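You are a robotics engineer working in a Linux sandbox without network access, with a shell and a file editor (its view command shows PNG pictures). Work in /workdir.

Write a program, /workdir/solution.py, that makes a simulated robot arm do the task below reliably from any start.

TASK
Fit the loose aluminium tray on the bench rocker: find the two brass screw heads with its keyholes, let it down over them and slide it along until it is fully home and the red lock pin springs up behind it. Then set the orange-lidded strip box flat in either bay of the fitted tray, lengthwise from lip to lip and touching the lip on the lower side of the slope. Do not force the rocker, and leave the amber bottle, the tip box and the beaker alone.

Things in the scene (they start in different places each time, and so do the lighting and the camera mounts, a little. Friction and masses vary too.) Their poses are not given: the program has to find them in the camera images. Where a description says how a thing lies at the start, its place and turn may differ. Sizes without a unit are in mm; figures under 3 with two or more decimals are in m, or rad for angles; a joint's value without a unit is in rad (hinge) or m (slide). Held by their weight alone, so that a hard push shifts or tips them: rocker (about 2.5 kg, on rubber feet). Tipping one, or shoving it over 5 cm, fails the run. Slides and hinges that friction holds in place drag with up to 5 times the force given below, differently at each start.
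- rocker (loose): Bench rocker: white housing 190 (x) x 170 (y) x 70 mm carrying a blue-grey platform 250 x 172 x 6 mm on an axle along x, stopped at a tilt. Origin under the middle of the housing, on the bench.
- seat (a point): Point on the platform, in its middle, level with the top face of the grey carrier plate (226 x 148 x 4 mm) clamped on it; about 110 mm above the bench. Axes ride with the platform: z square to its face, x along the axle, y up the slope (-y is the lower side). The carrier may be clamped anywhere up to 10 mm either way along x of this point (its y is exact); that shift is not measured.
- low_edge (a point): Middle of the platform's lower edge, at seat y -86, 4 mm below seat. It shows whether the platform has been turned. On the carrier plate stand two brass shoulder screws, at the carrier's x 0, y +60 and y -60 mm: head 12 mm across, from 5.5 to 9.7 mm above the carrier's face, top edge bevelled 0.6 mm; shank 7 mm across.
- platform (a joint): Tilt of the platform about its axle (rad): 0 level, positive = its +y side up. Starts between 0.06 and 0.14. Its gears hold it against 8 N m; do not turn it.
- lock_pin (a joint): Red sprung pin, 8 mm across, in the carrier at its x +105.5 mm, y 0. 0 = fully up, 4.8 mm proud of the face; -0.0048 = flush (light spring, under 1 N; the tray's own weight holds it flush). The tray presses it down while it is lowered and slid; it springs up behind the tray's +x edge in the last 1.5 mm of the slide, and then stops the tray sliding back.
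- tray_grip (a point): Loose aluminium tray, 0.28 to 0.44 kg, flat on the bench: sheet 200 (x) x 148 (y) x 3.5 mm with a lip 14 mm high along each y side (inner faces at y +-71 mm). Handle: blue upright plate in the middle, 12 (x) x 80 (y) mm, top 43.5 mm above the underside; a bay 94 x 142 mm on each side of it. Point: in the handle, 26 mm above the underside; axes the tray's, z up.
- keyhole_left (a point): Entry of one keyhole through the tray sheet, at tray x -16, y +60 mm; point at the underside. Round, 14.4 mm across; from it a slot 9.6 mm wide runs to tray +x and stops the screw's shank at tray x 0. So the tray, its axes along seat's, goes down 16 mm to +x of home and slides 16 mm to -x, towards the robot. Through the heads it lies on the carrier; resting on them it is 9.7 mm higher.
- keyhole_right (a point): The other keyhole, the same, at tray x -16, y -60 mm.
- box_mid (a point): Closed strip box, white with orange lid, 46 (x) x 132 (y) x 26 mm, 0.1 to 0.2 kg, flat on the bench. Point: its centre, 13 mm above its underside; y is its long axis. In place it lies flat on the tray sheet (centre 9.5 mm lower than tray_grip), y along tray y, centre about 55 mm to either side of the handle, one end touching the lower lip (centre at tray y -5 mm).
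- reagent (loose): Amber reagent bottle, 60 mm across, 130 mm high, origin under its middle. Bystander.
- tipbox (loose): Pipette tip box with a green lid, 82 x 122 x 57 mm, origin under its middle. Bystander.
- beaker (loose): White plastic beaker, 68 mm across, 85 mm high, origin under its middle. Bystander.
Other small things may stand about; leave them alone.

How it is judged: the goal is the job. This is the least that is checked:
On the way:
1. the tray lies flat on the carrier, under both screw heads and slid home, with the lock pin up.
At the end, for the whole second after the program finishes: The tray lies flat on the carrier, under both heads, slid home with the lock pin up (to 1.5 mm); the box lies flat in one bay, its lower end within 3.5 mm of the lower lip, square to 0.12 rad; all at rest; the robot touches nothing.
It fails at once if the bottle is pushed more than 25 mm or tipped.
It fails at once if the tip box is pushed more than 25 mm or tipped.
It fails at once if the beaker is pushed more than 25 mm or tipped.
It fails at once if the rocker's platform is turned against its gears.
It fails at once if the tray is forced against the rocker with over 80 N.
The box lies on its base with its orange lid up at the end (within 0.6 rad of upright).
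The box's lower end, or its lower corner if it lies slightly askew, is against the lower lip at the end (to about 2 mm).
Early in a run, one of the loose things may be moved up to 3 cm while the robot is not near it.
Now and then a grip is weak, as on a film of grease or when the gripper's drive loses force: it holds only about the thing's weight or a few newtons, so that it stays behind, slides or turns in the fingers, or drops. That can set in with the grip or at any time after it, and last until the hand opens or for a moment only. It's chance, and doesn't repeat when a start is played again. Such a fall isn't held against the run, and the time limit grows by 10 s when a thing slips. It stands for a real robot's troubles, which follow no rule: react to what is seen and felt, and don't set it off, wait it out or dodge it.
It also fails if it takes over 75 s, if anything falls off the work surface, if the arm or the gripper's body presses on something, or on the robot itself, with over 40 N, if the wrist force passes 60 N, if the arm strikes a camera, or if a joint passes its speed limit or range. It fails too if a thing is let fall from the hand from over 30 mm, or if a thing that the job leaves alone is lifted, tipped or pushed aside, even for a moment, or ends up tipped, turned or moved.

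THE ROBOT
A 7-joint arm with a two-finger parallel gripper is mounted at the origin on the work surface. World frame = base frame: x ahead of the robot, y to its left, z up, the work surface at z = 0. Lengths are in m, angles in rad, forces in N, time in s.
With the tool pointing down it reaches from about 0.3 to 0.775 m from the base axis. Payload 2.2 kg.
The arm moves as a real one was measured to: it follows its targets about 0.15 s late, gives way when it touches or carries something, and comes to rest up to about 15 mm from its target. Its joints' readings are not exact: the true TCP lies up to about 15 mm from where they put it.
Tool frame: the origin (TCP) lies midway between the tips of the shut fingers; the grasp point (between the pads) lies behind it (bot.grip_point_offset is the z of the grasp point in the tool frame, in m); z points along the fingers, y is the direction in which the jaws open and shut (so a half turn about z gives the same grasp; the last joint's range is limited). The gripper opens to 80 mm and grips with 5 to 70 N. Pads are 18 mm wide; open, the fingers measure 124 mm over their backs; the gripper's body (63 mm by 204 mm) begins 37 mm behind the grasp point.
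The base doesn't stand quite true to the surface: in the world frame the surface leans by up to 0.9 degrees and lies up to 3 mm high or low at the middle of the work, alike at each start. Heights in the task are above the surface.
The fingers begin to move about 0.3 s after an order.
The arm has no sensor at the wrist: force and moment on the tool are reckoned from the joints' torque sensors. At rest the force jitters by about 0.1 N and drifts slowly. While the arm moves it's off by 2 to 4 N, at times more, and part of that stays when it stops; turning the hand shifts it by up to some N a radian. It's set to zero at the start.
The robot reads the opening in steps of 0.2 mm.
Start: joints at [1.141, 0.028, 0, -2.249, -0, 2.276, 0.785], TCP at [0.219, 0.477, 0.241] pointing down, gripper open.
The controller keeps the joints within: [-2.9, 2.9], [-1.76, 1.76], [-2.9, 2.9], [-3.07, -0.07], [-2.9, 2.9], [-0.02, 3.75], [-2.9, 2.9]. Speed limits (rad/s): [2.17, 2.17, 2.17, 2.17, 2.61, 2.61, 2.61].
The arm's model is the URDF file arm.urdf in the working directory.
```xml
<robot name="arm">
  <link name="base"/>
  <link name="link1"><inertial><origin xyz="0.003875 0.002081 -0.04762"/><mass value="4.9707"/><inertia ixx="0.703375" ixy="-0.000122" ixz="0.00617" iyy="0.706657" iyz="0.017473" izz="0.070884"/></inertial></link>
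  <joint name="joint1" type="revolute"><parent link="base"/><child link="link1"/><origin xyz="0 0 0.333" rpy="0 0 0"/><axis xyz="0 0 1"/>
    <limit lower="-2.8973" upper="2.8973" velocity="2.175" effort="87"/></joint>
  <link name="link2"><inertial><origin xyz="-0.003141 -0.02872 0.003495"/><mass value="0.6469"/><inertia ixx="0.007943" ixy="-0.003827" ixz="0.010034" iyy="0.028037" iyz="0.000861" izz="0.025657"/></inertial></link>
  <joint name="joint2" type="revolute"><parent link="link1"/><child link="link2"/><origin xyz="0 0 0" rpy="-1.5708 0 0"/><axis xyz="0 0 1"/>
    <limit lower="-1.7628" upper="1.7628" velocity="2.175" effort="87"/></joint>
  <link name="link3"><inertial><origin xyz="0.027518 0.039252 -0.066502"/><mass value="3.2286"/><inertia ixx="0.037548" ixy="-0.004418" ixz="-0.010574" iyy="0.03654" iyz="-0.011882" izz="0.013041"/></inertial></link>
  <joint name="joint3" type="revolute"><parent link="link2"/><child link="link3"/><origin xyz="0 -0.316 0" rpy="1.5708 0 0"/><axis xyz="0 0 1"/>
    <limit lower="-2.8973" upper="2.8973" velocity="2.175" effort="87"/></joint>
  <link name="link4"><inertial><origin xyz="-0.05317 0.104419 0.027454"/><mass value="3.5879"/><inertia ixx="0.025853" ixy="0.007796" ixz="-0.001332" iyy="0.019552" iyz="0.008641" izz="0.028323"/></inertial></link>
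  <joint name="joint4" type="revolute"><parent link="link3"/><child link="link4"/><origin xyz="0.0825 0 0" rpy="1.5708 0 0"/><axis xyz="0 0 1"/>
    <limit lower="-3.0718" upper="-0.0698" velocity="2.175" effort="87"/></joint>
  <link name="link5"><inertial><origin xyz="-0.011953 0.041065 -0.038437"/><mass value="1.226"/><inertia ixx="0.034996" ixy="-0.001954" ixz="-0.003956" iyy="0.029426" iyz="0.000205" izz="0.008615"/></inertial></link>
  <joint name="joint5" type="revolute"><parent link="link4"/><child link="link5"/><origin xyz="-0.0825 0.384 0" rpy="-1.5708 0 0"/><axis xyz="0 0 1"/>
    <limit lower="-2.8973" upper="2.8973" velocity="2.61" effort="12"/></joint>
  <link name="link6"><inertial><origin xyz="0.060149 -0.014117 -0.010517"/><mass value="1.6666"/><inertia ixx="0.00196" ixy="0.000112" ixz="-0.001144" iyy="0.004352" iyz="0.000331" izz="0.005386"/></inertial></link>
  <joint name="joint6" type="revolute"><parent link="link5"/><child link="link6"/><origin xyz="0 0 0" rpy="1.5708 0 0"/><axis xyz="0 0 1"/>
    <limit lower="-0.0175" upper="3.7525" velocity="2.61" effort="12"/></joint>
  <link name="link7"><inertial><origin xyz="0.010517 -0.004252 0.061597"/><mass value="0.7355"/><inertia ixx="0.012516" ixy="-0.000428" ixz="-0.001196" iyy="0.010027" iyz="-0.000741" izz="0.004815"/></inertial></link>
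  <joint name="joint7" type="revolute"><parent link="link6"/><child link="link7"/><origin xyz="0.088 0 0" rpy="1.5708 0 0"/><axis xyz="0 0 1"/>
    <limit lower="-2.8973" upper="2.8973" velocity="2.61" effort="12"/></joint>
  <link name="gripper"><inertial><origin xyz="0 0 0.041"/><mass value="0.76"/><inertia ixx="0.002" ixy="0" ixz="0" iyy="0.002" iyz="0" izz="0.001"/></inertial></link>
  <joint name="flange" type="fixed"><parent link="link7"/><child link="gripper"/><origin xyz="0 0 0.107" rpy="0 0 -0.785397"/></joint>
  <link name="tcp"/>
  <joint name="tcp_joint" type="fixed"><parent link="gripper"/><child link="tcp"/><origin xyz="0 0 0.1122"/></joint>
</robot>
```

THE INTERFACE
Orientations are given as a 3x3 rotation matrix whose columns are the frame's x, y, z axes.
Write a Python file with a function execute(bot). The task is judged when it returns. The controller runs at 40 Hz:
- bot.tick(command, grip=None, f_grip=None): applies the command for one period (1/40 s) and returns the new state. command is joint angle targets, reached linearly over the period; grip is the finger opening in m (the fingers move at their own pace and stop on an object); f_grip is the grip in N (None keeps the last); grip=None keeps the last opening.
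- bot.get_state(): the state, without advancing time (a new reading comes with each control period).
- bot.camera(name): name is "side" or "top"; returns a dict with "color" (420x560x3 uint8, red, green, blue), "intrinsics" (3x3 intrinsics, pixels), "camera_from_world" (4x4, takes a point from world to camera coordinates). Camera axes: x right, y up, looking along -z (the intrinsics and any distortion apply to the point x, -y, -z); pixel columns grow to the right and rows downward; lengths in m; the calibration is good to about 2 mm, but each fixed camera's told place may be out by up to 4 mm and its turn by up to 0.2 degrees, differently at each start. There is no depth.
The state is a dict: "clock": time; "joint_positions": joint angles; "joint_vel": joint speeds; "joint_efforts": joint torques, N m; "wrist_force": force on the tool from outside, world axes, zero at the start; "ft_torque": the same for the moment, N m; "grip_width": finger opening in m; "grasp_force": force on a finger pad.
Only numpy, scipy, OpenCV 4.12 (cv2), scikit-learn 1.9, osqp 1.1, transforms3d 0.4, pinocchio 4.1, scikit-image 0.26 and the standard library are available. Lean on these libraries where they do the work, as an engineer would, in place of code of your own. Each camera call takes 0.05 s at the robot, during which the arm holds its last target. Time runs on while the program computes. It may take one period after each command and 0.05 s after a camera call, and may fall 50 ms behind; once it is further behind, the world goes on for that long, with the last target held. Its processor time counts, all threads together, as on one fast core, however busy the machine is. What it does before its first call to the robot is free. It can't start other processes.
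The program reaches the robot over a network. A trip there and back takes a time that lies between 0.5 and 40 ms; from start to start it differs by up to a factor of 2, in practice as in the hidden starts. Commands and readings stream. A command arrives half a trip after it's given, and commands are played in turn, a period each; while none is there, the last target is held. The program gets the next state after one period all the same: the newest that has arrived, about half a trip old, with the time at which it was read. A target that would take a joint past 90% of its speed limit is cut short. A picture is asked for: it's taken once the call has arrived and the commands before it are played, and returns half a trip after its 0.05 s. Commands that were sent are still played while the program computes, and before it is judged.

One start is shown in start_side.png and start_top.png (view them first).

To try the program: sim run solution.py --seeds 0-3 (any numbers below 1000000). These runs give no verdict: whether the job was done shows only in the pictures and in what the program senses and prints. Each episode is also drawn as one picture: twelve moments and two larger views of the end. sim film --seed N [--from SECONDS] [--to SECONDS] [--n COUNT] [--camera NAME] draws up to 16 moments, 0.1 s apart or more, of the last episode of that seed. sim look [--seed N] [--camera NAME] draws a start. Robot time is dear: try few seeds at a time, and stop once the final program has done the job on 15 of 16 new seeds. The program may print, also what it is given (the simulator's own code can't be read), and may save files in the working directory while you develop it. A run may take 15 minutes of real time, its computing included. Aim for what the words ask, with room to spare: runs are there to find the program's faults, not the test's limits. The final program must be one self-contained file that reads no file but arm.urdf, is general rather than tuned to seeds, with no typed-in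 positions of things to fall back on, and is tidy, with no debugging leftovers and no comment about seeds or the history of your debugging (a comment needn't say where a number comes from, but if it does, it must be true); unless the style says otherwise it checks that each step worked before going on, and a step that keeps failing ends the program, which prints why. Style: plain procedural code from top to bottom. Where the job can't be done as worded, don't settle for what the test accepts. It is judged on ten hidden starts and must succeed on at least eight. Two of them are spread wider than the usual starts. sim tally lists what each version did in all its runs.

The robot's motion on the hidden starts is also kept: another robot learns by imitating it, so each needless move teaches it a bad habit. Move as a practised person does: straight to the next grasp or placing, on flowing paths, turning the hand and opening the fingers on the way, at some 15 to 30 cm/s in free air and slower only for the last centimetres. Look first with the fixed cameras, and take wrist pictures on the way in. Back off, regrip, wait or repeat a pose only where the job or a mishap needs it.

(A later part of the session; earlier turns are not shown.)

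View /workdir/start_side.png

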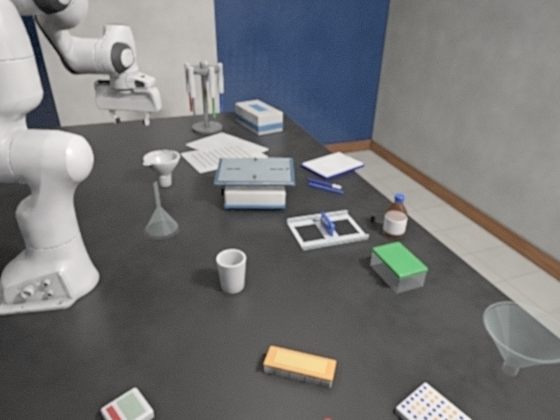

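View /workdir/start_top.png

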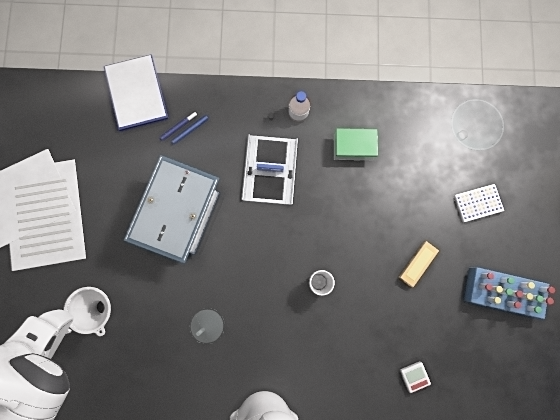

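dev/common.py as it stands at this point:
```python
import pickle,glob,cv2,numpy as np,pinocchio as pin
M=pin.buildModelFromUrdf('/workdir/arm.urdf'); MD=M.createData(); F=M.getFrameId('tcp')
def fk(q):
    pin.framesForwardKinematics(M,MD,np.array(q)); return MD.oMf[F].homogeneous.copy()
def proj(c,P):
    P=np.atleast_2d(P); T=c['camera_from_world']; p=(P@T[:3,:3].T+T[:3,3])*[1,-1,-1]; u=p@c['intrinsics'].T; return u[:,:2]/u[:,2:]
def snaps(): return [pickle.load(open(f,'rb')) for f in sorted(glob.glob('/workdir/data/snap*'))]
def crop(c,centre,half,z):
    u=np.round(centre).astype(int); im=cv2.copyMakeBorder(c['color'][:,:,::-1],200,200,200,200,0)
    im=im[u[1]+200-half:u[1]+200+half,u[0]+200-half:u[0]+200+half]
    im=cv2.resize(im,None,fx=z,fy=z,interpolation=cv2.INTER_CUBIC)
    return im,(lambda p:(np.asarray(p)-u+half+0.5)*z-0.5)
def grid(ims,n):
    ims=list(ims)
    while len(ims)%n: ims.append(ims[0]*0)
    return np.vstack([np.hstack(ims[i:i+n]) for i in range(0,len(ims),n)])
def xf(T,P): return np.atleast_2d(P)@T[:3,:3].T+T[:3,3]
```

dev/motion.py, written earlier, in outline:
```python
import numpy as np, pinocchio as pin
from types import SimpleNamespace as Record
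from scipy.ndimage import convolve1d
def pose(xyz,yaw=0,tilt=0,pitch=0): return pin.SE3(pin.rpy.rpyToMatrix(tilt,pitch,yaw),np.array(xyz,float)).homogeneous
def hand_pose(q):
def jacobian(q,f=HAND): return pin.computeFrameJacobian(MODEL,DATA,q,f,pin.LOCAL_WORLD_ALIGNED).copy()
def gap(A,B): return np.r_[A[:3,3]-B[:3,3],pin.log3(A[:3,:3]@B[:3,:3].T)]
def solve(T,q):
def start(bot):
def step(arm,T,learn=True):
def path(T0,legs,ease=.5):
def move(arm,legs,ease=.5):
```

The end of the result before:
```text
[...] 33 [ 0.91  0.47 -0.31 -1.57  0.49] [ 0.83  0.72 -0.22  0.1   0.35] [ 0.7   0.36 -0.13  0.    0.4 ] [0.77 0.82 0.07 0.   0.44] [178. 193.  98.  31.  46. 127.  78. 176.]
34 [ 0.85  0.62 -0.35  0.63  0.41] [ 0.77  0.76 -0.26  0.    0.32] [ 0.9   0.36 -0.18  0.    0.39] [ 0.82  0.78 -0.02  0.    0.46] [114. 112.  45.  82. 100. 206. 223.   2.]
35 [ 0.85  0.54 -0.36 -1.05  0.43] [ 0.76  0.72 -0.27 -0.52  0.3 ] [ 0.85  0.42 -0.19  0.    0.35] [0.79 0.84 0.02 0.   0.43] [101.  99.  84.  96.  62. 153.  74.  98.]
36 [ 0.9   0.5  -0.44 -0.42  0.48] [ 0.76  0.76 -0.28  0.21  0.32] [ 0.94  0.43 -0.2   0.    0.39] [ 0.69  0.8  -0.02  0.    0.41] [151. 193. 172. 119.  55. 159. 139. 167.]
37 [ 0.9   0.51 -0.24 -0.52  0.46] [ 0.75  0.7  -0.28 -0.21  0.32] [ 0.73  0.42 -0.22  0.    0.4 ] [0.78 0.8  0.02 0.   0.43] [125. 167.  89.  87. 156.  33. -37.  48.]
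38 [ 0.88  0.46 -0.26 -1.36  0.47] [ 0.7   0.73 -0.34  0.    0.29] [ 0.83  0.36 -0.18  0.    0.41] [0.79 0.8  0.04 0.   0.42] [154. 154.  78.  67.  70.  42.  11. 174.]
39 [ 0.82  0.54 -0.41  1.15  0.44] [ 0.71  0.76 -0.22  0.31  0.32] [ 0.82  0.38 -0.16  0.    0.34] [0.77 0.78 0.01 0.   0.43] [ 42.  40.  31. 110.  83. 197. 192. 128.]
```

```bash
cd /workdir/dev; python -c "
from common import *
O=pickle.load(open('/tmp/others.pkl','rb')); D=snaps(); ims=[]
for i in (0,2,4,17,37,9,12,23):
  for c in ('top','side'):
    b=O[i][0]; ims.append(crop(D[i][c],proj(D[i][c],[b[1],b[2],.02])[0],42,5)[0])
cv2.imwrite('/tmp/a.png',grid(ims,4))"
```

View /tmp/a.png

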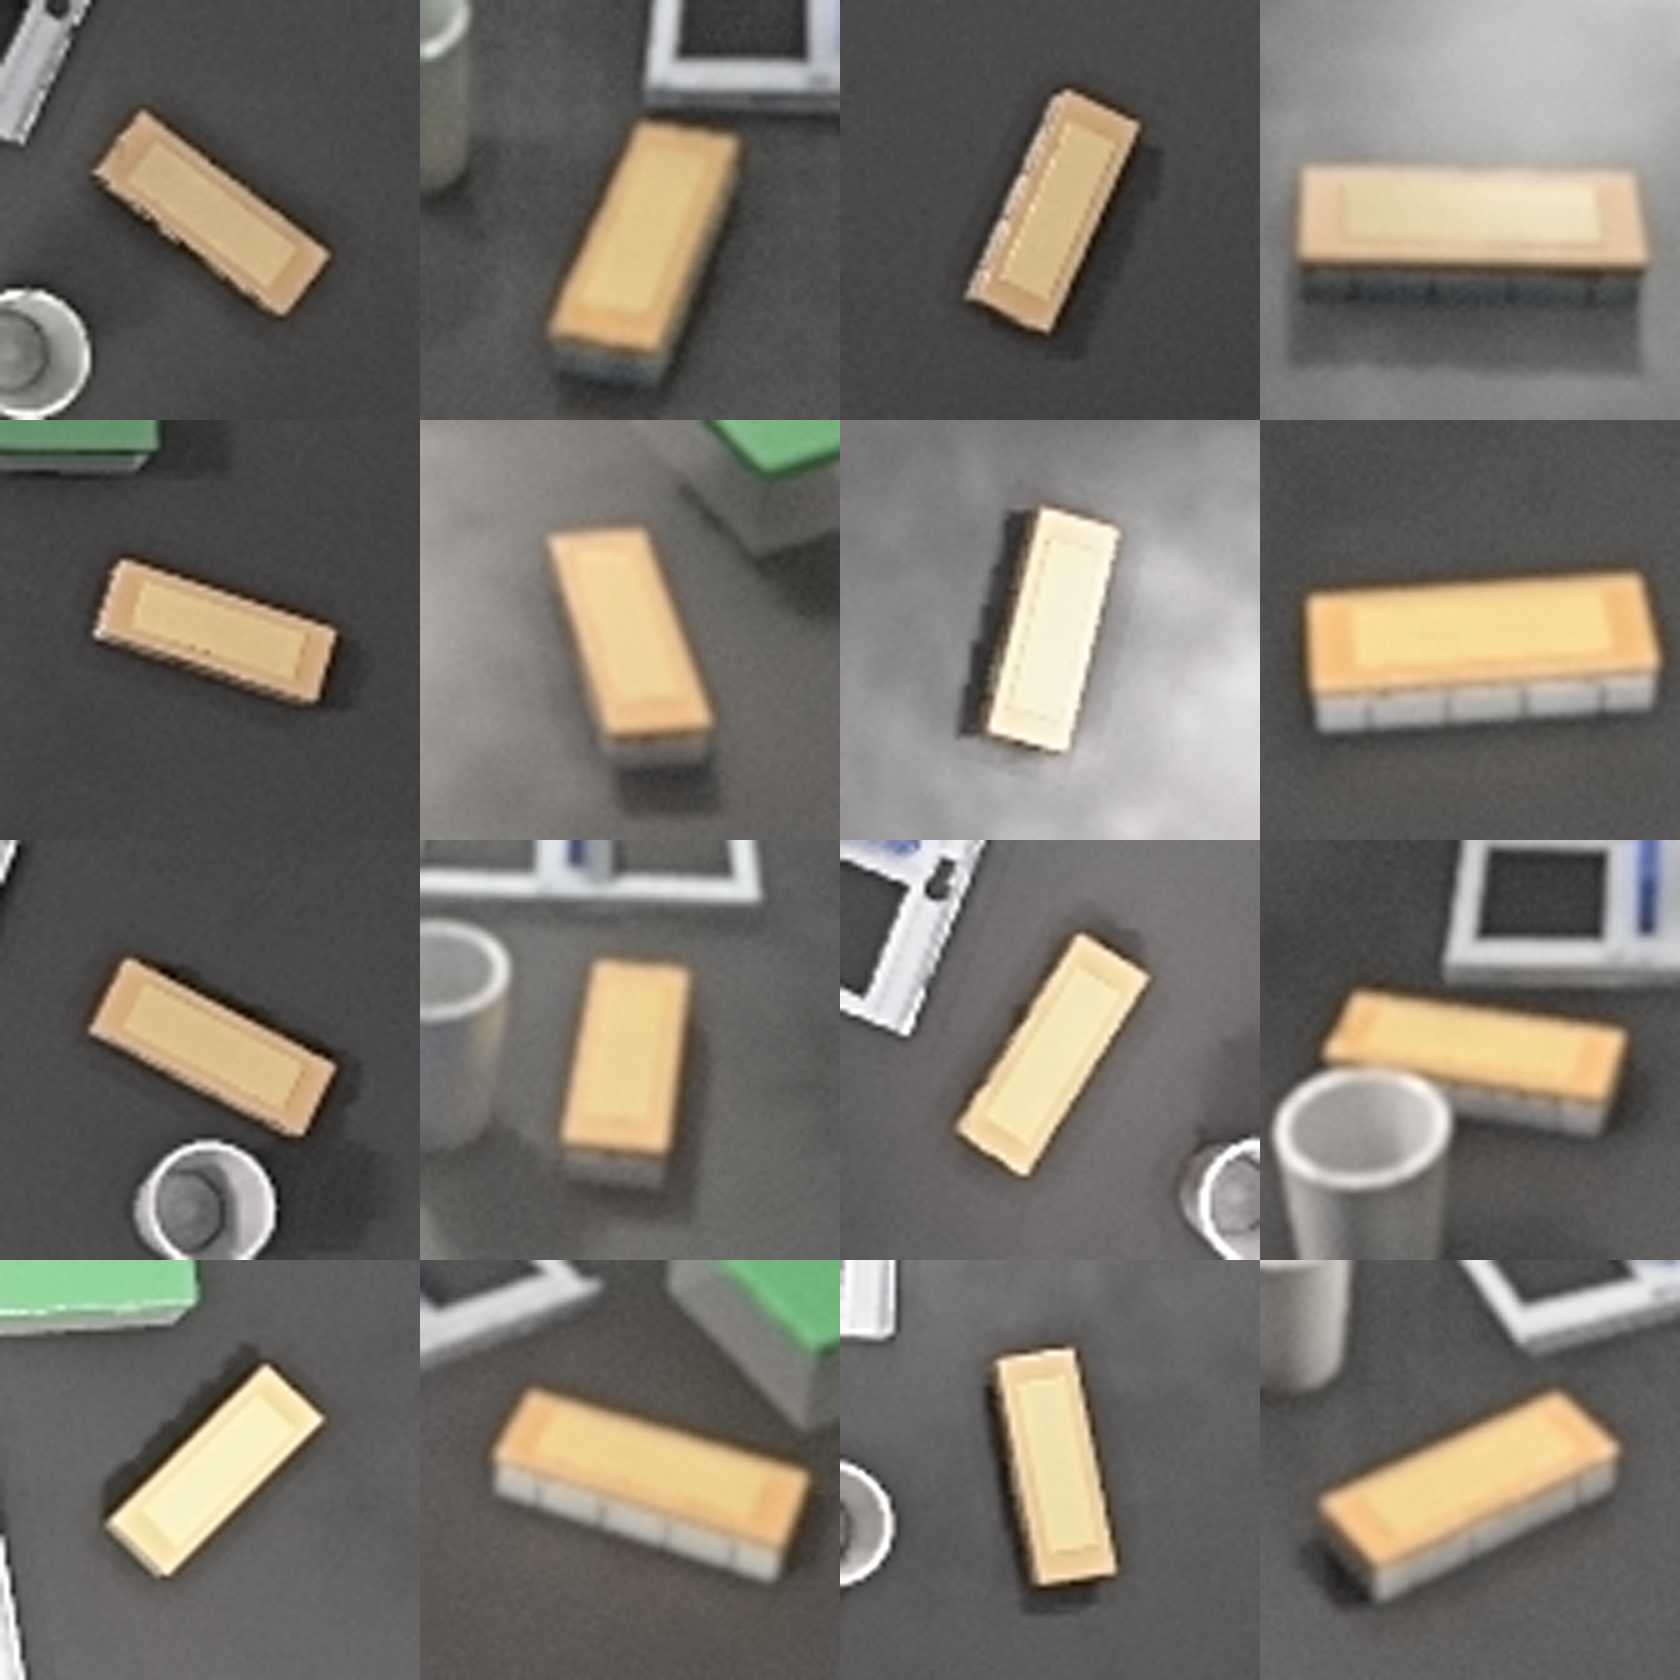

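```bash
cd /workdir/dev; cat > vis3.py <<'E'
import cv2, numpy as np, pinocchio as pin
from scipy import fft
from types import SimpleNamespace as Record
from numpy.linalg import inv, norm
from motion import pose
MM=.001
def apply(T,X): return X@T[:3,:3].T+T[:3,3]
LIGHT,ORANGE,GREEN,BLUE=np.array([(1/3,1/3,1/3),(2,0,-2),(-1,2,-1),(-1,-1,2)],np.float32)
def line(a,b,z,tone,ridge=False,only=None,piece=14):
    a,b=np.r_[a,z]*MM,np.r_[b,z]*MM; n=max(1,round(norm(b-a)/(piece*MM)))
    return [(a+(k+.5)/n*(b-a),(b-a)/(2*n),tone,ridge,only or '',str(np.round(np.r_[a,b]*1e3,1))+str(ridge)+str(tone[0])) for k in range(n)]
def rectangle(x0,x1,y0,y1,z,tone,only=None):
    return sum((line(a,b,z,tone,only=only) for a,b in [((x0+3,y0),(x1-3,y0)),((x1,y0+3),(x1,y1-3)),((x1-3,y1),(x0+3,y1)),((x0,y1-3),(x0,y0+3))]),[])
def circle(r,z,tone):
    p=[(r*np.cos(a),r*np.sin(a)) for a in np.linspace(0,2*np.pi,25)]
    return sum((line(a,b,z,tone) for a,b in zip(p,p[1:])),[])
def model(pieces): return Record(**dict(zip(('mid','half','tone','ridge','only','tag'),map(np.array,zip(*pieces)))))
def tray(a=20,b=88.5,c=44,z=3.5): return model(rectangle(a,b,-c,c,z,-LIGHT)+rectangle(-b,-a,-c,c,z,-LIGHT))
def carrier(zr=-3,zf=-3,zh=7):
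  return model(line((113,-70),(113,70),-1,LIGHT)+line((-113,70),(-113,-70),-1,LIGHT)+line((-110,-74),(110,-74),-1,LIGHT,only='top')+line((110,74),(-110,74),0,LIGHT,only='top')
    +line((-110,-80.5),(110,-80.5),zr,LIGHT,True)+line((-110,80.5),(110,80.5),zr,LIGHT,True,'top')
    +line((-110,84),(110,84),zf,LIGHT,only='side',piece=28)+line((-110,84),(110,84),zf,-LIGHT,only='side',piece=28)
    +sum((line((x,0),(x+14,0),0,-LIGHT,True,piece=3.5) for x in (-91,-63,49,77)),[])
    +sum((line((-4,y),(4,y),zh,ORANGE,True,piece=2)+line((0,y-4),(0,y+4),zh,ORANGE,True,piece=2) for y in (-60,60)),[]))
TRAY=tray(); CARRIER=carrier(); BOX=model(rectangle(-23,23,-66,66,25,ORANGE))
def make_view(c,name):
    return Record(name=name,image=c['color'].astype(np.float32),P=c['intrinsics']@np.diag([1,-1,-1.])@c['camera_from_world'][:3],shift=np.zeros(2))
def project(v,X):
    u=X@v.P[:,:3].T+v.P[:,3]; return u[...,:2]/u[...,2:]+v.shift
def pixels(v,u):
    return cv2.remap(v.image,u.reshape(len(u),-1,2).astype(np.float32),None,cv2.INTER_CUBIC,borderMode=cv2.BORDER_REPLICATE).reshape(u.shape[:-1]+(3,))
def measure(m,T,v,reach):
    k=np.flatnonzero((m.only=='')|(m.only==v.name)); X=apply(T,m.mid[k]); u=project(v,X); d=project(v,apply(T,m.mid[k]+m.half[k]))-u
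    n=d[:,::-1]*[1,-1]/norm(d,axis=1)[:,None]
    s=np.arange(-reach-1.75,reach+1.8,.25)
    f=(pixels(v,u[:,None,None]+n[:,None,None]*s[:,None,None]+d[:,None,None]*np.linspace(-.8,.8,5)[:,None]).mean(2)*m.tone[k,None]).sum(2)
    g=np.where(m.ridge[k,None],2*f[:,6:-6]-f[:,12:]-f[:,:-12],f[:,9:-3]-f[:,3:-9]).clip(0)
    a,b,c,s=g[:,:-2],g[:,1:-1],g[:,2:],s[7:-7]
    score=((b>a)&(b>=c))*b*np.exp(-(s/reach)**2); i=np.arange(len(k)),score.argmax(1)
    off=s[i[1]]+.125*(a[i]-c[i])/np.minimum(a[i]-2*b[i]+c[i],-1e-6)
    w=(score[i]>0)*b[i]**2/(b[i]**2+30**2)
    g=(n@v.P[:2,:3]-(n*(u-v.shift)).sum(1)[:,None]*v.P[2,:3])/(X@v.P[2,:3]+v.P[2,3])[:,None]@T[:3,:3]
    return np.c_[g,np.cross(m.mid[k],g)],n,off,w,k
def fit(m,T0,views,sigma,drift=1e-3,reaches=(4,3,2,1.5,1.5),dbg=None):
    T=T0; x=np.zeros(6+2*len(views)); prior=np.r_[sigma,[drift]*2*len(views)]**-2.
    for reach in reaches:
        ms=[measure(m,T,v,reach) for v in views]
        A=np.vstack([np.c_[J,np.kron(np.eye(len(views))[k],n)] for k,(J,n,*_) in enumerate(ms)])
        r=np.concatenate([a[2] for a in ms]); W=np.concatenate([a[3] for a in ms]); dx=0*x
        for scale in np.array([1.5,.7,.35,.35])*reach:
            w=W/(1+((r-A@dx)/scale)**2)**2/.3**2
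            dx=np.linalg.solve(A.T@(w[:,None]*A)+np.diag(prior),A.T@(w*r)-prior*x)
        x+=dx; T=T0@pin.SE3(pin.exp3(x[3:6]),x[:3]).homogeneous
        for v,d in zip(views,dx[6:].reshape(-1,2)): v.shift=v.shift+d
    if dbg is not None: dbg.append(ms)
    return T,np.mean((W>.3)*(abs(r-A@dx)<.6))
def stats(m,DB):
    from collections import defaultdict
    for k in range(len(DB[0])):
        S=defaultdict(list)
        for ms in DB:
            _,_,off,w,idx=ms[k]; Z=defaultdict(list)
            for i,o,ww in zip(idx,off,w):
                if ww>.2: Z[m.tag[i]].append((o,ww))
            for t in Z: S[t].append(np.median(Z[t],0))
        for t,a in S.items():
            a=np.array(a); print(k,t,len(a),'med %.2f sd %.2f w %.2f'%(np.median(a[:,0]),a[:,0].std(),a[:,1].mean()))
E
cat > t6.py <<'E'
from vis3 import *; from common import snaps; import pickle,time
np.set_printoptions(suppress=True,linewidth=200)
D=snaps(); co=pickle.load(open('/tmp/coarse.pkl','rb')); O=pickle.load(open('/tmp/others.pkl','rb'))
def batch(k,m,z,tilt,sg):
    DB=[];out=[]
    for d,c,o in zip(D,co,O):
        o=(c+o)[k]; V=[make_view(d[c],c) for c in ('top','side')]; t=time.time()
        T,s=fit(m,pose((o[1],o[2],z),o[3],tilt),V,sg,1.2,dbg=DB,reaches=(5,4,3,2,1.5,1.5)); t=time.time()-t
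        out.append(np.r_[T[:3,3],pin.rpy.matrixToRpy(T[:3,:3]),V[0].shift,V[1].shift,s,t])
    return np.array(out),DB
if __name__=='__main__':
  for k,m,z,tilt,sg in [(0,TRAY,0,0,[.02,.02,.01,.03,.03,.1]),(1,CARRIER,.11,.1,[.02,.02,.01,.04,.03,.1]),(2,BOX,0,0,[.02,.02,.01,.03,.03,.1])]:
    out,DB=batch(k,m,z,tilt,sg); stats(m,DB)
    print(out.mean(0).round(4),out.std(0).round(4),np.sort(out[:,3]).round(3),np.sort(out[:,10]).round(2),sep='\n')
    print(np.linalg.lstsq(np.c_[out[:,0]-.53,out[:,1],np.ones(40)],out[:,2],rcond=None)[0])
E
python t6.py
```

```text
0 [ 23.  -44.    3.5  85.5 -44.    3.5]False-0.33333334 40 med -0.08 sd 0.06 w 0.97
0 [ 88.5 -41.    3.5  88.5  41.    3.5]False-0.33333334 40 med -0.23 sd 0.07 w 0.98
0 [85.5 44.   3.5 23.  44.   3.5]False-0.33333334 40 med -0.03 sd 0.07 w 0.98
0 [ 20.   41.    3.5  20.  -41.    3.5]False-0.33333334 40 med 0.08 sd 0.04 w 0.97
0 [-85.5 -44.    3.5 -23.  -44.    3.5]False-0.33333334 40 med -0.04 sd 0.08 w 0.97
0 [-20.  -41.    3.5 -20.   41.    3.5]False-0.33333334 40 med 0.06 sd 0.04 w 0.96
0 [-23.   44.    3.5 -85.5  44.    3.5]False-0.33333334 40 med -0.07 sd 0.06 w 0.98
0 [-88.5  41.    3.5 -88.5 -41.    3.5]False-0.33333334 40 med -0.23 sd 0.07 w 0.98
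1 [ 23.  -44.    3.5  85.5 -44.    3.5]False-0.33333334 40 med 0.13 sd 0.09 w 0.90
1 [ 88.5 -41.    3.5  88.5  41.    3.5]False-0.33333334 40 med 0.17 sd 0.09 w 0.91
1 [85.5 44.   3.5 23.  44.   3.5]False-0.33333334 40 med -0.01 sd 0.08 w 0.87
1 [ 20.   41.    3.5  20.  -41.    3.5]False-0.33333334 40 med 0.74 sd 0.19 w 0.82
1 [-85.5 -44.    3.5 -23.  -44.    3.5]False-0.33333334 40 med -0.03 sd 0.06 w 0.90
1 [-20.  -41.    3.5 -20.   41.    3.5]False-0.33333334 40 med 0.48 sd 0.14 w 0.87
1 [-23.   44.    3.5 -85.5  44.    3.5]False-0.33333334 40 med 0.11 sd 0.09 w 0.90
1 [-88.5  41.    3.5 -88.5 -41.    3.5]False-0.33333334 40 med 0.44 sd 0.18 w 0.91
[ 0.5617 -0.078   0.0035 -0.0357 -0.007   0.0524 -0.1364 -0.2505  0.0918  2.0418  0.8803  0.0165]
[0.061  0.0727 0.0026 0.0061 0.003  0.3066 0.5218 0.6667 0.6786 0.5256 0.0406 0.0031]
[-0.052 -0.044 -0.043 -0.043 -0.043 -0.043 -0.042 -0.041 -0.039 -0.039 -0.039 -0.039 -0.039 -0.038 -0.038 -0.037 -0.037 -0.037 -0.036 -0.036 -0.036 -0.036 -0.036 -0.035 -0.035 -0.034 -0.034 -0.033
 -0.033 -0.032 -0.031 -0.031 -0.031 -0.031 -0.031 -0.03  -0.026 -0.025 -0.024 -0.019]
[0.81 0.82 0.82 0.82 0.82 0.82 0.84 0.84 0.85 0.85 0.85 0.86 0.86 0.86 0.86 0.86 0.86 0.88 0.88 0.88 0.88 0.88 0.88 0.88 0.89 0.89 0.9  0.9  0.9  0.9  0.91 0.91 0.92 0.92 0.94 0.94 0.95 0.95 0.96
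 0.96]
[0.00066852 0.02479695 0.00538234]
0 [113. -70.  -1. 113.  70.  -1.]False0.33333334 40 med 0.07 sd 0.09 w 0.89
0 [-113.   70.   -1. -113.  -70.   -1.]False0.33333334 40 med 0.07 sd 0.06 w 0.89
0 [-110.  -74.   -1.  110.  -74.   -1.]False0.33333334 40 med 0.11 sd 0.05 w 0.89
0 [ 110.   74.    0. -110.   74.    0.]False0.33333334 40 med 0.16 sd 0.07 w 0.88
0 [-110.   -80.5   -3.   110.   -80.5   -3. ]True0.33333334 40 med -0.21 sd 0.08 w 0.98
0 [-110.    80.5   -3.   110.    80.5   -3. ]True0.33333334 40 med 0.10 sd 0.04 w 0.98
0 [-91.   0.   0. -77.   0.   0.]True-0.33333334 40 med 0.63 sd 0.42 w 0.94
0 [-63.   0.   0. -49.   0.   0.]True-0.33333334 40 med 0.64 sd 0.37 w 0.94
0 [49.  0.  0. 63.  0.  0.]True-0.33333334 40 med 0.54 sd 0.21 w 0.95
0 [77.  0.  0. 91.  0.  0.]True-0.33333334 40 med 0.54 sd 0.23 w 0.95
0 [ -4. -60.   7.   4. -60.   7.]True2.0 40 med 0.07 sd 0.20 w 0.51
0 [  0. -64.   7.   0. -56.   7.]True2.0 40 med -0.10 sd 0.26 w 0.51
0 [-4. 60.  7.  4. 60.  7.]True2.0 40 med 0.08 sd 0.27 w 0.52
0 [ 0. 56.  7.  0. 64.  7.]True2.0 40 med 0.02 sd 0.21 w 0.51
1 [113. -70.  -1. 113.  70.  -1.]False0.33333334 40 med -0.23 sd 0.21 w 0.63
1 [-113.   70.   -1. -113.  -70.   -1.]False0.33333334 40 med -0.15 sd 0.18 w 0.62
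1 [-110.   -80.5   -3.   110.   -80.5   -3. ]True0.33333334 40 med -0.08 sd 0.04 w 0.78
1 [-110.   84.   -3.  110.   84.   -3.]False0.33333334 30 med -0.71 sd 0.69 w 0.39
1 [-110.   84.   -3.  110.   84.   -3.]False-0.33333334 34 med -0.08 sd 0.16 w 0.71
1 [-91.   0.   0. -77.   0.   0.]True-0.33333334 40 med 0.11 sd 0.12 w 0.67
1 [-63.   0.   0. -49.   0.   0.]True-0.33333334 40 med 0.16 sd 0.12 w 0.68
1 [49.  0.  0. 63.  0.  0.]True-0.33333334 40 med 0.10 sd 0.15 w 0.68
1 [77.  0.  0. 91.  0.  0.]True-0.33333334 40 med 0.09 sd 0.10 w 0.69
1 [ -4. -60.   7.   4. -60.   7.]True2.0 29 med 0.47 sd 0.34 w 0.30
1 [  0. -64.   7.   0. -56.   7.]True2.0 24 med 0.16 sd 0.29 w 0.28
1 [-4. 60.  7.  4. 60.  7.]True2.0 14 med 0.16 sd 0.42 w 0.27
1 [ 0. 56.  7.  0. 64.  7.]True2.0 18 med 0.05 sd 0.30 w 0.27
[ 0.5165  0.2095  0.1082  0.1268 -0.0095 -0.092  -0.9884 -0.3844 -0.0472 -0.058   0.798   0.0312]
[0.048  0.0716 0.0023 0.025  0.0035 0.2172 0.6115 0.6716 0.7624 1.0671 0.0413 0.0038]
[0.077 0.086 0.087 0.089 0.092 0.094 0.096 0.097 0.099 0.1   0.102 0.108 0.118 0.122 0.123 0.123 0.126 0.127 0.129 0.13  0.13  0.134 0.135 0.136 0.138 0.139 0.14  0.145 0.146 0.146 0.146 0.147 0.147
 0.151 0.153 0.158 0.161 0.163 0.167 0.167]
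[0.7  0.72 0.73 0.74 0.74 0.75 0.75 0.75 0.76 0.76 0.78 0.78 0.78 0.78 0.79 0.79 0.8  0.8  0.8  0.8  0.8  0.8  0.8  0.81 0.81 0.81 0.82 0.82 0.82 0.82 0.82 0.83 0.84 0.84 0.84 0.84 0.84 0.86 0.88
 0.9 ]
[ 0.01149836 -0.01670725  0.11181096]
0 [-20. -66.  25.  20. -66.  25.]False2.0 40 med -0.07 sd 0.13 w 0.70
0 [ 23. -63.  25.  23.  63.  25.]False2.0 40 med -0.31 sd 0.39 w 0.69
0 [ 20.  66.  25. -20.  66.  25.]False2.0 40 med -0.17 sd 0.28 w 0.70
0 [-23.  63.  25. -23. -63.  25.]False2.0 39 med -0.26 sd 0.37 w 0.69
1 [-20. -66.  25.  20. -66.  25.]False2.0 40 med -0.18 sd 0.19 w 0.75
1 [ 23. -63.  25.  23.  63.  25.]False2.0 39 med -0.34 sd 0.15 w 0.74
1 [ 20.  66.  25. -20.  66.  25.]False2.0 40 med -0.11 sd 0.17 w 0.76
1 [-23.  63.  25. -23. -63.  25.]False2.0 39 med -0.31 sd 0.12 w 0.75
[ 0.4751 -0.345  -0.0004  0.0168 -0.0231 -0.0203 -1.624  -0.7236 -0.0229  0.3625  0.8448  0.0104]
[0.0724 0.063  0.0029 0.0185 0.0698 0.9586 0.5146 0.7554 0.5747 0.2645 0.0969 0.0004]
[-0.017 -0.017 -0.014 -0.011 -0.009 -0.009 -0.008 -0.004 -0.001  0.002  0.002  0.003  0.003  0.005  0.007  0.015  0.017  0.018  0.019  0.02   0.021  0.021  0.026  0.027  0.028  0.028  0.029  0.029
  0.029  0.031  0.031  0.032  0.032  0.034  0.039  0.04   0.041  0.043  0.043  0.045]
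[0.58 0.67 0.71 0.73 0.75 0.75 0.75 0.75 0.77 0.77 0.79 0.79 0.79 0.79 0.81 0.81 0.81 0.81 0.81 0.83 0.83 0.85 0.85 0.88 0.88 0.9  0.9  0.9  0.92 0.92 0.94 0.94 0.94 0.96 0.96 0.98 0.98 1.   1.
 1.  ]
[ 0.00977538 -0.00001473  0.00011335]
```

```bash
cd /workdir/dev; python - <<'E'
s=open('vis3.py').read()
s=s.replace("image=c['color'].astype(np.float32)","image=(255*(np.arange(256,dtype=np.float32)/255)**GAM[name])[c['color']]").replace("MM=.001\n","MM=.001\nGAM=dict(top=1,side=2.2)\n")
a=s.index("def carrier"); b=s.index("TRAY=tray()")
s=s[:a]+'''def carrier(zr=-3.5,zf=-3.5,yr=81,yf=83):
  return model(line((113,-70),(113,70),-1,LIGHT)+line((-113,70),(-113,-70),-1,LIGHT)+line((-110,-74),(110,-74),-1,LIGHT,only='top')+line((110,74),(-110,74),0,LIGHT,only='top')
    +line((-110,-yr),(110,-yr),zr,LIGHT,True)+line((-110,yr),(110,yr),zr,LIGHT,True,'top')
    +line((-110,yf),(110,yf),zf,-LIGHT,only='side')
    +sum((line((x,0),(x+14,0),0,-LIGHT,True,'side',piece=3.5) for x in (-91,-63,49,77)),[])
    +sum((line((x,-4),(x+14,-4),0,-LIGHT,False,'top')+line((x+14,4),(x,4),0,-LIGHT,False,'top') for x in (-91,-63,49,77)),[]))
'''+s[b:]
open('vis3.py','w').write(s)
E
python t6.py; sed -i 's/top=1,side=2.2/top=2.2,side=3/' vis3.py;  python t6.py | head -45
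```

```text
0 [ 23.  -44.    3.5  85.5 -44.    3.5]False-0.33333334 40 med -0.04 sd 0.06 w 0.97
0 [ 88.5 -41.    3.5  88.5  41.    3.5]False-0.33333334 40 med -0.17 sd 0.07 w 0.98
0 [85.5 44.   3.5 23.  44.   3.5]False-0.33333334 40 med -0.04 sd 0.06 w 0.98
0 [ 20.   41.    3.5  20.  -41.    3.5]False-0.33333334 40 med 0.06 sd 0.04 w 0.97
0 [-85.5 -44.    3.5 -23.  -44.    3.5]False-0.33333334 40 med -0.05 sd 0.05 w 0.97
0 [-20.  -41.    3.5 -20.   41.    3.5]False-0.33333334 40 med 0.04 sd 0.04 w 0.96
0 [-23.   44.    3.5 -85.5  44.    3.5]False-0.33333334 40 med -0.06 sd 0.06 w 0.98
0 [-88.5  41.    3.5 -88.5 -41.    3.5]False-0.33333334 40 med -0.17 sd 0.06 w 0.98
1 [ 23.  -44.    3.5  85.5 -44.    3.5]False-0.33333334 40 med 0.03 sd 0.06 w 0.92
1 [ 88.5 -41.    3.5  88.5  41.    3.5]False-0.33333334 40 med 0.04 sd 0.08 w 0.94
1 [85.5 44.   3.5 23.  44.   3.5]False-0.33333334 40 med 0.01 sd 0.07 w 0.91
1 [ 20.   41.    3.5  20.  -41.    3.5]False-0.33333334 40 med 0.33 sd 0.18 w 0.81
1 [-85.5 -44.    3.5 -23.  -44.    3.5]False-0.33333334 40 med -0.03 sd 0.08 w 0.91
1 [-20.  -41.    3.5 -20.   41.    3.5]False-0.33333334 40 med 0.18 sd 0.10 w 0.85
1 [-23.   44.    3.5 -85.5  44.    3.5]False-0.33333334 40 med 0.02 sd 0.07 w 0.92
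1 [-88.5  41.    3.5 -88.5 -41.    3.5]False-0.33333334 40 med 0.06 sd 0.08 w 0.93
[ 0.5606 -0.0803  0.0052 -0.0103 -0.0104  0.0519 -0.9639 -0.5451  0.2109  1.9645  0.9509  0.0155]
[0.0611 0.0729 0.0021 0.0045 0.0032 0.3062 0.6488 0.657  0.6542 0.5894 0.0314 0.0023]
[-0.022 -0.017 -0.016 -0.016 -0.014 -0.014 -0.014 -0.014 -0.013 -0.013 -0.013 -0.013 -0.013 -0.013 -0.013 -0.013 -0.012 -0.012 -0.012 -0.01  -0.01  -0.01  -0.009 -0.009 -0.009 -0.009 -0.009 -0.009
 -0.009 -0.009 -0.007 -0.007 -0.006 -0.006 -0.005 -0.005 -0.005 -0.005  0.     0.002]
[0.9  0.91 0.91 0.91 0.91 0.91 0.92 0.92 0.92 0.92 0.92 0.92 0.92 0.92 0.92 0.94 0.94 0.94 0.95 0.95 0.95 0.95 0.95 0.95 0.95 0.95 0.96 0.96 0.96 0.98 0.99 0.99 1.   1.   1.   1.   1.   1.   1.
 1.  ]
[-0.0011049  0.0164238  0.0065586]
0 [113. -70.  -1. 113.  70.  -1.]False0.33333334 40 med 0.01 sd 0.06 w 0.89
0 [-113.   70.   -1. -113.  -70.   -1.]False0.33333334 40 med 0.02 sd 0.05 w 0.89
0 [-110.  -74.   -1.  110.  -74.   -1.]False0.33333334 40 med 0.09 sd 0.06 w 0.89
0 [ 110.   74.    0. -110.   74.    0.]False0.33333334 40 med 0.08 sd 0.06 w 0.88
0 [-110.   -81.    -3.5  110.   -81.    -3.5]True0.33333334 40 med -0.04 sd 0.06 w 0.98
0 [-110.    81.    -3.5  110.    81.    -3.5]True0.33333334 40 med 0.04 sd 0.04 w 0.98
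0 [-91.  -4.   0. -77.  -4.   0.]False-0.33333334 40 med -0.11 sd 0.13 w 0.92
0 [-77.   4.   0. -91.   4.   0.]False-0.33333334 40 med -0.12 sd 0.13 w 0.92
0 [-63.  -4.   0. -49.  -4.   0.]False-0.33333334 40 med -0.12 sd 0.15 w 0.92
0 [-49.   4.   0. -63.   4.   0.]False-0.33333334 40 med -0.11 sd 0.10 w 0.93
0 [49. -4.  0. 63. -4.  0.]False-0.33333334 40 med -0.05 sd 0.10 w 0.92
0 [63.  4.  0. 49.  4.  0.]False-0.33333334 40 med -0.11 sd 0.13 w 0.93
0 [77. -4.  0. 91. -4.  0.]False-0.33333334 40 med -0.07 sd 0.11 w 0.92
0 [91.  4.  0. 77.  4.  0.]False-0.33333334 40 med -0.10 sd 0.11 w 0.94
1 [113. -70.  -1. 113.  70.  -1.]False0.33333334 40 med -0.09 sd 0.14 w 0.71
1 [-113.   70.   -1. -113.  -70.   -1.]False0.33333334 40 med -0.06 sd 0.10 w 0.69
1 [-110.   -81.    -3.5  110.   -81.    -3.5]True0.33333334 40 med -0.02 sd 0.05 w 0.77
1 [-110.    83.    -3.5  110.    83.    -3.5]False-0.33333334 34 med 0.04 sd 0.17 w 0.79
1 [-91.   0.   0. -77.   0.   0.]True-0.33333334 40 med 0.01 sd 0.11 w 0.77
1 [-63.   0.   0. -49.   0.   0.]True-0.33333334 40 med 0.05 sd 0.12 w 0.77
1 [49.  0.  0. 63.  0.  0.]True-0.33333334 40 med 0.01 sd 0.14 w 0.78
1 [77.  0.  0. 91.  0.  0.]True-0.33333334 40 med -0.01 sd 0.08 w 0.79
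[ 0.5169  0.2106  0.1064  0.1194 -0.0094 -0.0922 -0.6827 -0.2992 -0.1307 -0.4988  0.927   0.0261]
[0.0481 0.0711 0.0022 0.0244 0.003  0.2172 0.5347 0.7001 0.7515 1.0724 0.0543 0.0026]
[0.072 0.078 0.079 0.082 0.083 0.085 0.087 0.093 0.094 0.096 0.098 0.102 0.111 0.112 0.114 0.115 0.115 0.122 0.122 0.122 0.124 0.128 0.129 0.129 0.131 0.132 0.133 0.135 0.136 0.137 0.138 0.14  0.14
 0.143 0.146 0.147 0.155 0.155 0.159 0.159]
[0.74 0.84 0.86 0.86 0.86 0.87 0.88 0.88 0.88 0.88 0.88 0.9  0.9  0.91 0.91 0.91 0.92 0.92 0.92 0.93 0.94 0.94 0.94 0.95 0.96 0.97 0.97 0.97 0.97 0.97 0.98 0.98 0.98 0.98 0.99 0.99 0.99 0.99 0.99
 0.99]
[ 0.01114846 -0.01312154  0.10935775]
0 [-20. -66.  25.  20. -66.  25.]False2.0 40 med -0.08 sd 0.21 w 0.70
0 [ 23. -63.  25.  23.  63.  25.]False2.0 40 med -0.33 sd 0.20 w 0.69
0 [ 20.  66.  25. -20.  66.  25.]False2.0 40 med -0.08 sd 0.27 w 0.70
0 [-23.  63.  25. -23. -63.  25.]False2.0 39 med -0.28 sd 0.29 w 0.70
1 [-20. -66.  25.  20. -66.  25.]False2.0 40 med 0.01 sd 0.10 w 0.93
1 [ 23. -63.  25.  23.  63.  25.]False2.0 40 med -0.02 sd 0.07 w 0.92
1 [ 20.  66.  25. -20.  66.  25.]False2.0 40 med 0.00 sd 0.09 w 0.94
1 [-23.  63.  25. -23. -63.  25.]False2.0 40 med -0.02 sd 0.06 w 0.93
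[ 0.4762 -0.3433 -0.0034 -0.0001 -0.0029 -0.0207 -0.4175 -0.2638  0.0025  0.4825  0.9365  0.0127]
[0.0725 0.0627 0.0033 0.0111 0.0173 0.957  0.5803 0.7656 0.5764 0.2547 0.0856 0.0015]
[-0.028 -0.024 -0.021 -0.017 -0.015 -0.014 -0.013 -0.012 -0.01  -0.004 -0.004 -0.003 -0.003 -0.003 -0.002 -0.001 -0.001  0.     0.     0.002  0.002  0.002  0.003  0.003  0.005  0.005  0.005  0.005
  0.006  0.007  0.008  0.009  0.01   0.011  0.011  0.012  0.013  0.015  0.015  0.022]
[0.75 0.75 0.75 0.77 0.77 0.79 0.79 0.85 0.9  0.9  0.9  0.92 0.94 0.94 0.96 0.96 0.98 0.98 0.98 0.98 0.98 0.98 0.98 0.98 1.   1.   1.   1.   1.   1.   1.   1.   1.   1.   1.   1.   1.   1.   1.
 1.  ]
[0.01238774 0.01438418 0.0022331 ]
0 [ 23.  -44.    3.5  85.5 -44.    3.5]False-0.33333334 40 med -0.13 sd 0.05 w 0.98
0 [ 88.5 -41.    3.5  88.5  41.    3.5]False-0.33333334 40 med -0.16 sd 0.07 w 0.98
0 [85.5 44.   3.5 23.  44.   3.5]False-0.33333334 40 med -0.13 sd 0.08 w 0.98
0 [ 20.   41.    3.5  20.  -41.    3.5]False-0.33333334 40 med -0.05 sd 0.04 w 0.96
0 [-85.5 -44.    3.5 -23.  -44.    3.5]False-0.33333334 40 med -0.13 sd 0.07 w 0.98
0 [-20.  -41.    3.5 -20.   41.    3.5]False-0.33333334 40 med -0.07 sd 0.05 w 0.95
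0 [-23.   44.    3.5 -85.5  44.    3.5]False-0.33333334 40 med -0.17 sd 0.07 w 0.98
0 [-88.5  41.    3.5 -88.5 -41.    3.5]False-0.33333334 40 med -0.17 sd 0.06 w 0.98
1 [ 23.  -44.    3.5  85.5 -44.    3.5]False-0.33333334 40 med -0.01 sd 0.04 w 0.91
1 [ 88.5 -41.    3.5  88.5  41.    3.5]False-0.33333334 40 med 0.01 sd 0.09 w 0.93
1 [85.5 44.   3.5 23.  44.   3.5]False-0.33333334 40 med 0.00 sd 0.06 w 0.90
1 [ 20.   41.    3.5  20.  -41.    3.5]False-0.33333334 40 med 0.15 sd 0.20 w 0.78
1 [-85.5 -44.    3.5 -23.  -44.    3.5]False-0.33333334 40 med -0.02 sd 0.05 w 0.90
1 [-20.  -41.    3.5 -20.   41.    3.5]False-0.33333334 40 med 0.02 sd 0.10 w 0.80
1 [-23.   44.    3.5 -85.5  44.    3.5]False-0.33333334 40 med -0.02 sd 0.06 w 0.90
1 [-88.5  41.    3.5 -88.5 -41.    3.5]False-0.33333334 40 med -0.03 sd 0.08 w 0.92
[ 0.5594 -0.0825  0.0084  0.001  -0.0127  0.0518 -1.7633 -0.82    0.3254  2.3785  0.9516  0.0206]
[0.061  0.073  0.0022 0.0049 0.0034 0.3061 0.671  0.665  0.6502 0.61   0.0316 0.0017]
[-0.009 -0.008 -0.005 -0.003 -0.003 -0.003 -0.002 -0.002 -0.002 -0.002 -0.002 -0.001 -0.001 -0.001 -0.001 -0.001 -0.001 -0.    -0.     0.     0.     0.001  0.001  0.001  0.001  0.001  0.001  0.001
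  0.001  0.002  0.003  0.003  0.004  0.004  0.005  0.006  0.007  0.013  0.014  0.016]
[0.9  0.9  0.91 0.91 0.91 0.92 0.92 0.92 0.92 0.92 0.92 0.92 0.92 0.92 0.94 0.94 0.94 0.94 0.95 0.95 0.95 0.95 0.95 0.95 0.95 0.96 0.96 0.96 0.96 0.96 0.99 1.   1.   1.   1.   1.   1.   1.   1.
 1.  ]
[-0.00184676  0.01473131  0.0096884 ]
0 [113. -70.  -1. 113.  70.  -1.]False0.33333334 40 med 0.01 sd 0.05 w 0.92
0 [-113.   70.   -1. -113.  -70.   -1.]False0.33333334 40 med 0.02 sd 0.04 w 0.91
0 [-110.  -74.   -1.  110.  -74.   -1.]False0.33333334 40 med 0.12 sd 0.06 w 0.91
0 [ 110.   74.    0. -110.   74.    0.]False0.33333334 40 med 0.08 sd 0.05 w 0.90
0 [-110.   -81.    -3.5  110.   -81.    -3.5]True0.33333334 40 med -0.08 sd 0.05 w 0.98
0 [-110.    81.    -3.5  110.    81.    -3.5]True0.33333334 40 med 0.04 sd 0.04 w 0.98
0 [-91.  -4.   0. -77.  -4.   0.]False-0.33333334 40 med -0.21 sd 0.13 w 0.92
0 [-77.   4.   0. -91.   4.   0.]False-0.33333334 40 med -0.20 sd 0.12 w 0.92
0 [-63.  -4.   0. -49.  -4.   0.]False-0.33333334 40 med -0.23 sd 0.15 w 0.93
0 [-49.   4.   0. -63.   4.   0.]False-0.33333334 40 med -0.19 sd 0.10 w 0.92
0 [49. -4.  0. 63. -4.  0.]False-0.33333334 40 med -0.16 sd 0.11 w 0.93
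0 [63.  4.  0. 49.  4.  0.]False-0.33333334 40 med -0.20 sd 0.12 w 0.93
0 [77. -4.  0. 91. -4.  0.]False-0.33333334 40 med -0.18 sd 0.11 w 0.93
0 [91.  4.  0. 77.  4.  0.]False-0.33333334 40 med -0.19 sd 0.10 w 0.93
1 [113. -70.  -1. 113.  70.  -1.]False0.33333334 39 med -0.05 sd 0.12 w 0.69
1 [-113.   70.   -1. -113.  -70.   -1.]False0.33333334 40 med -0.03 sd 0.11 w 0.66
1 [-110.   -81.    -3.5  110.   -81.    -3.5]True0.33333334 39 med -0.04 sd 0.05 w 0.72
1 [-110.    83.    -3.5  110.    83.    -3.5]False-0.33333334 34 med -0.00 sd 0.17 w 0.75
1 [-91.   0.   0. -77.   0.   0.]True-0.33333334 40 med 0.01 sd 0.12 w 0.75
1 [-63.   0.   0. -49.   0.   0.]True-0.33333334 40 med 0.05 sd 0.12 w 0.75
1 [49.  0.  0. 63.  0.  0.]True-0.33333334 40 med 0.04 sd 0.14 w 0.76
1 [77.  0.  0. 91.  0.  0.]True-0.33333334 40 med 0.04 sd 0.08 w 0.77
```

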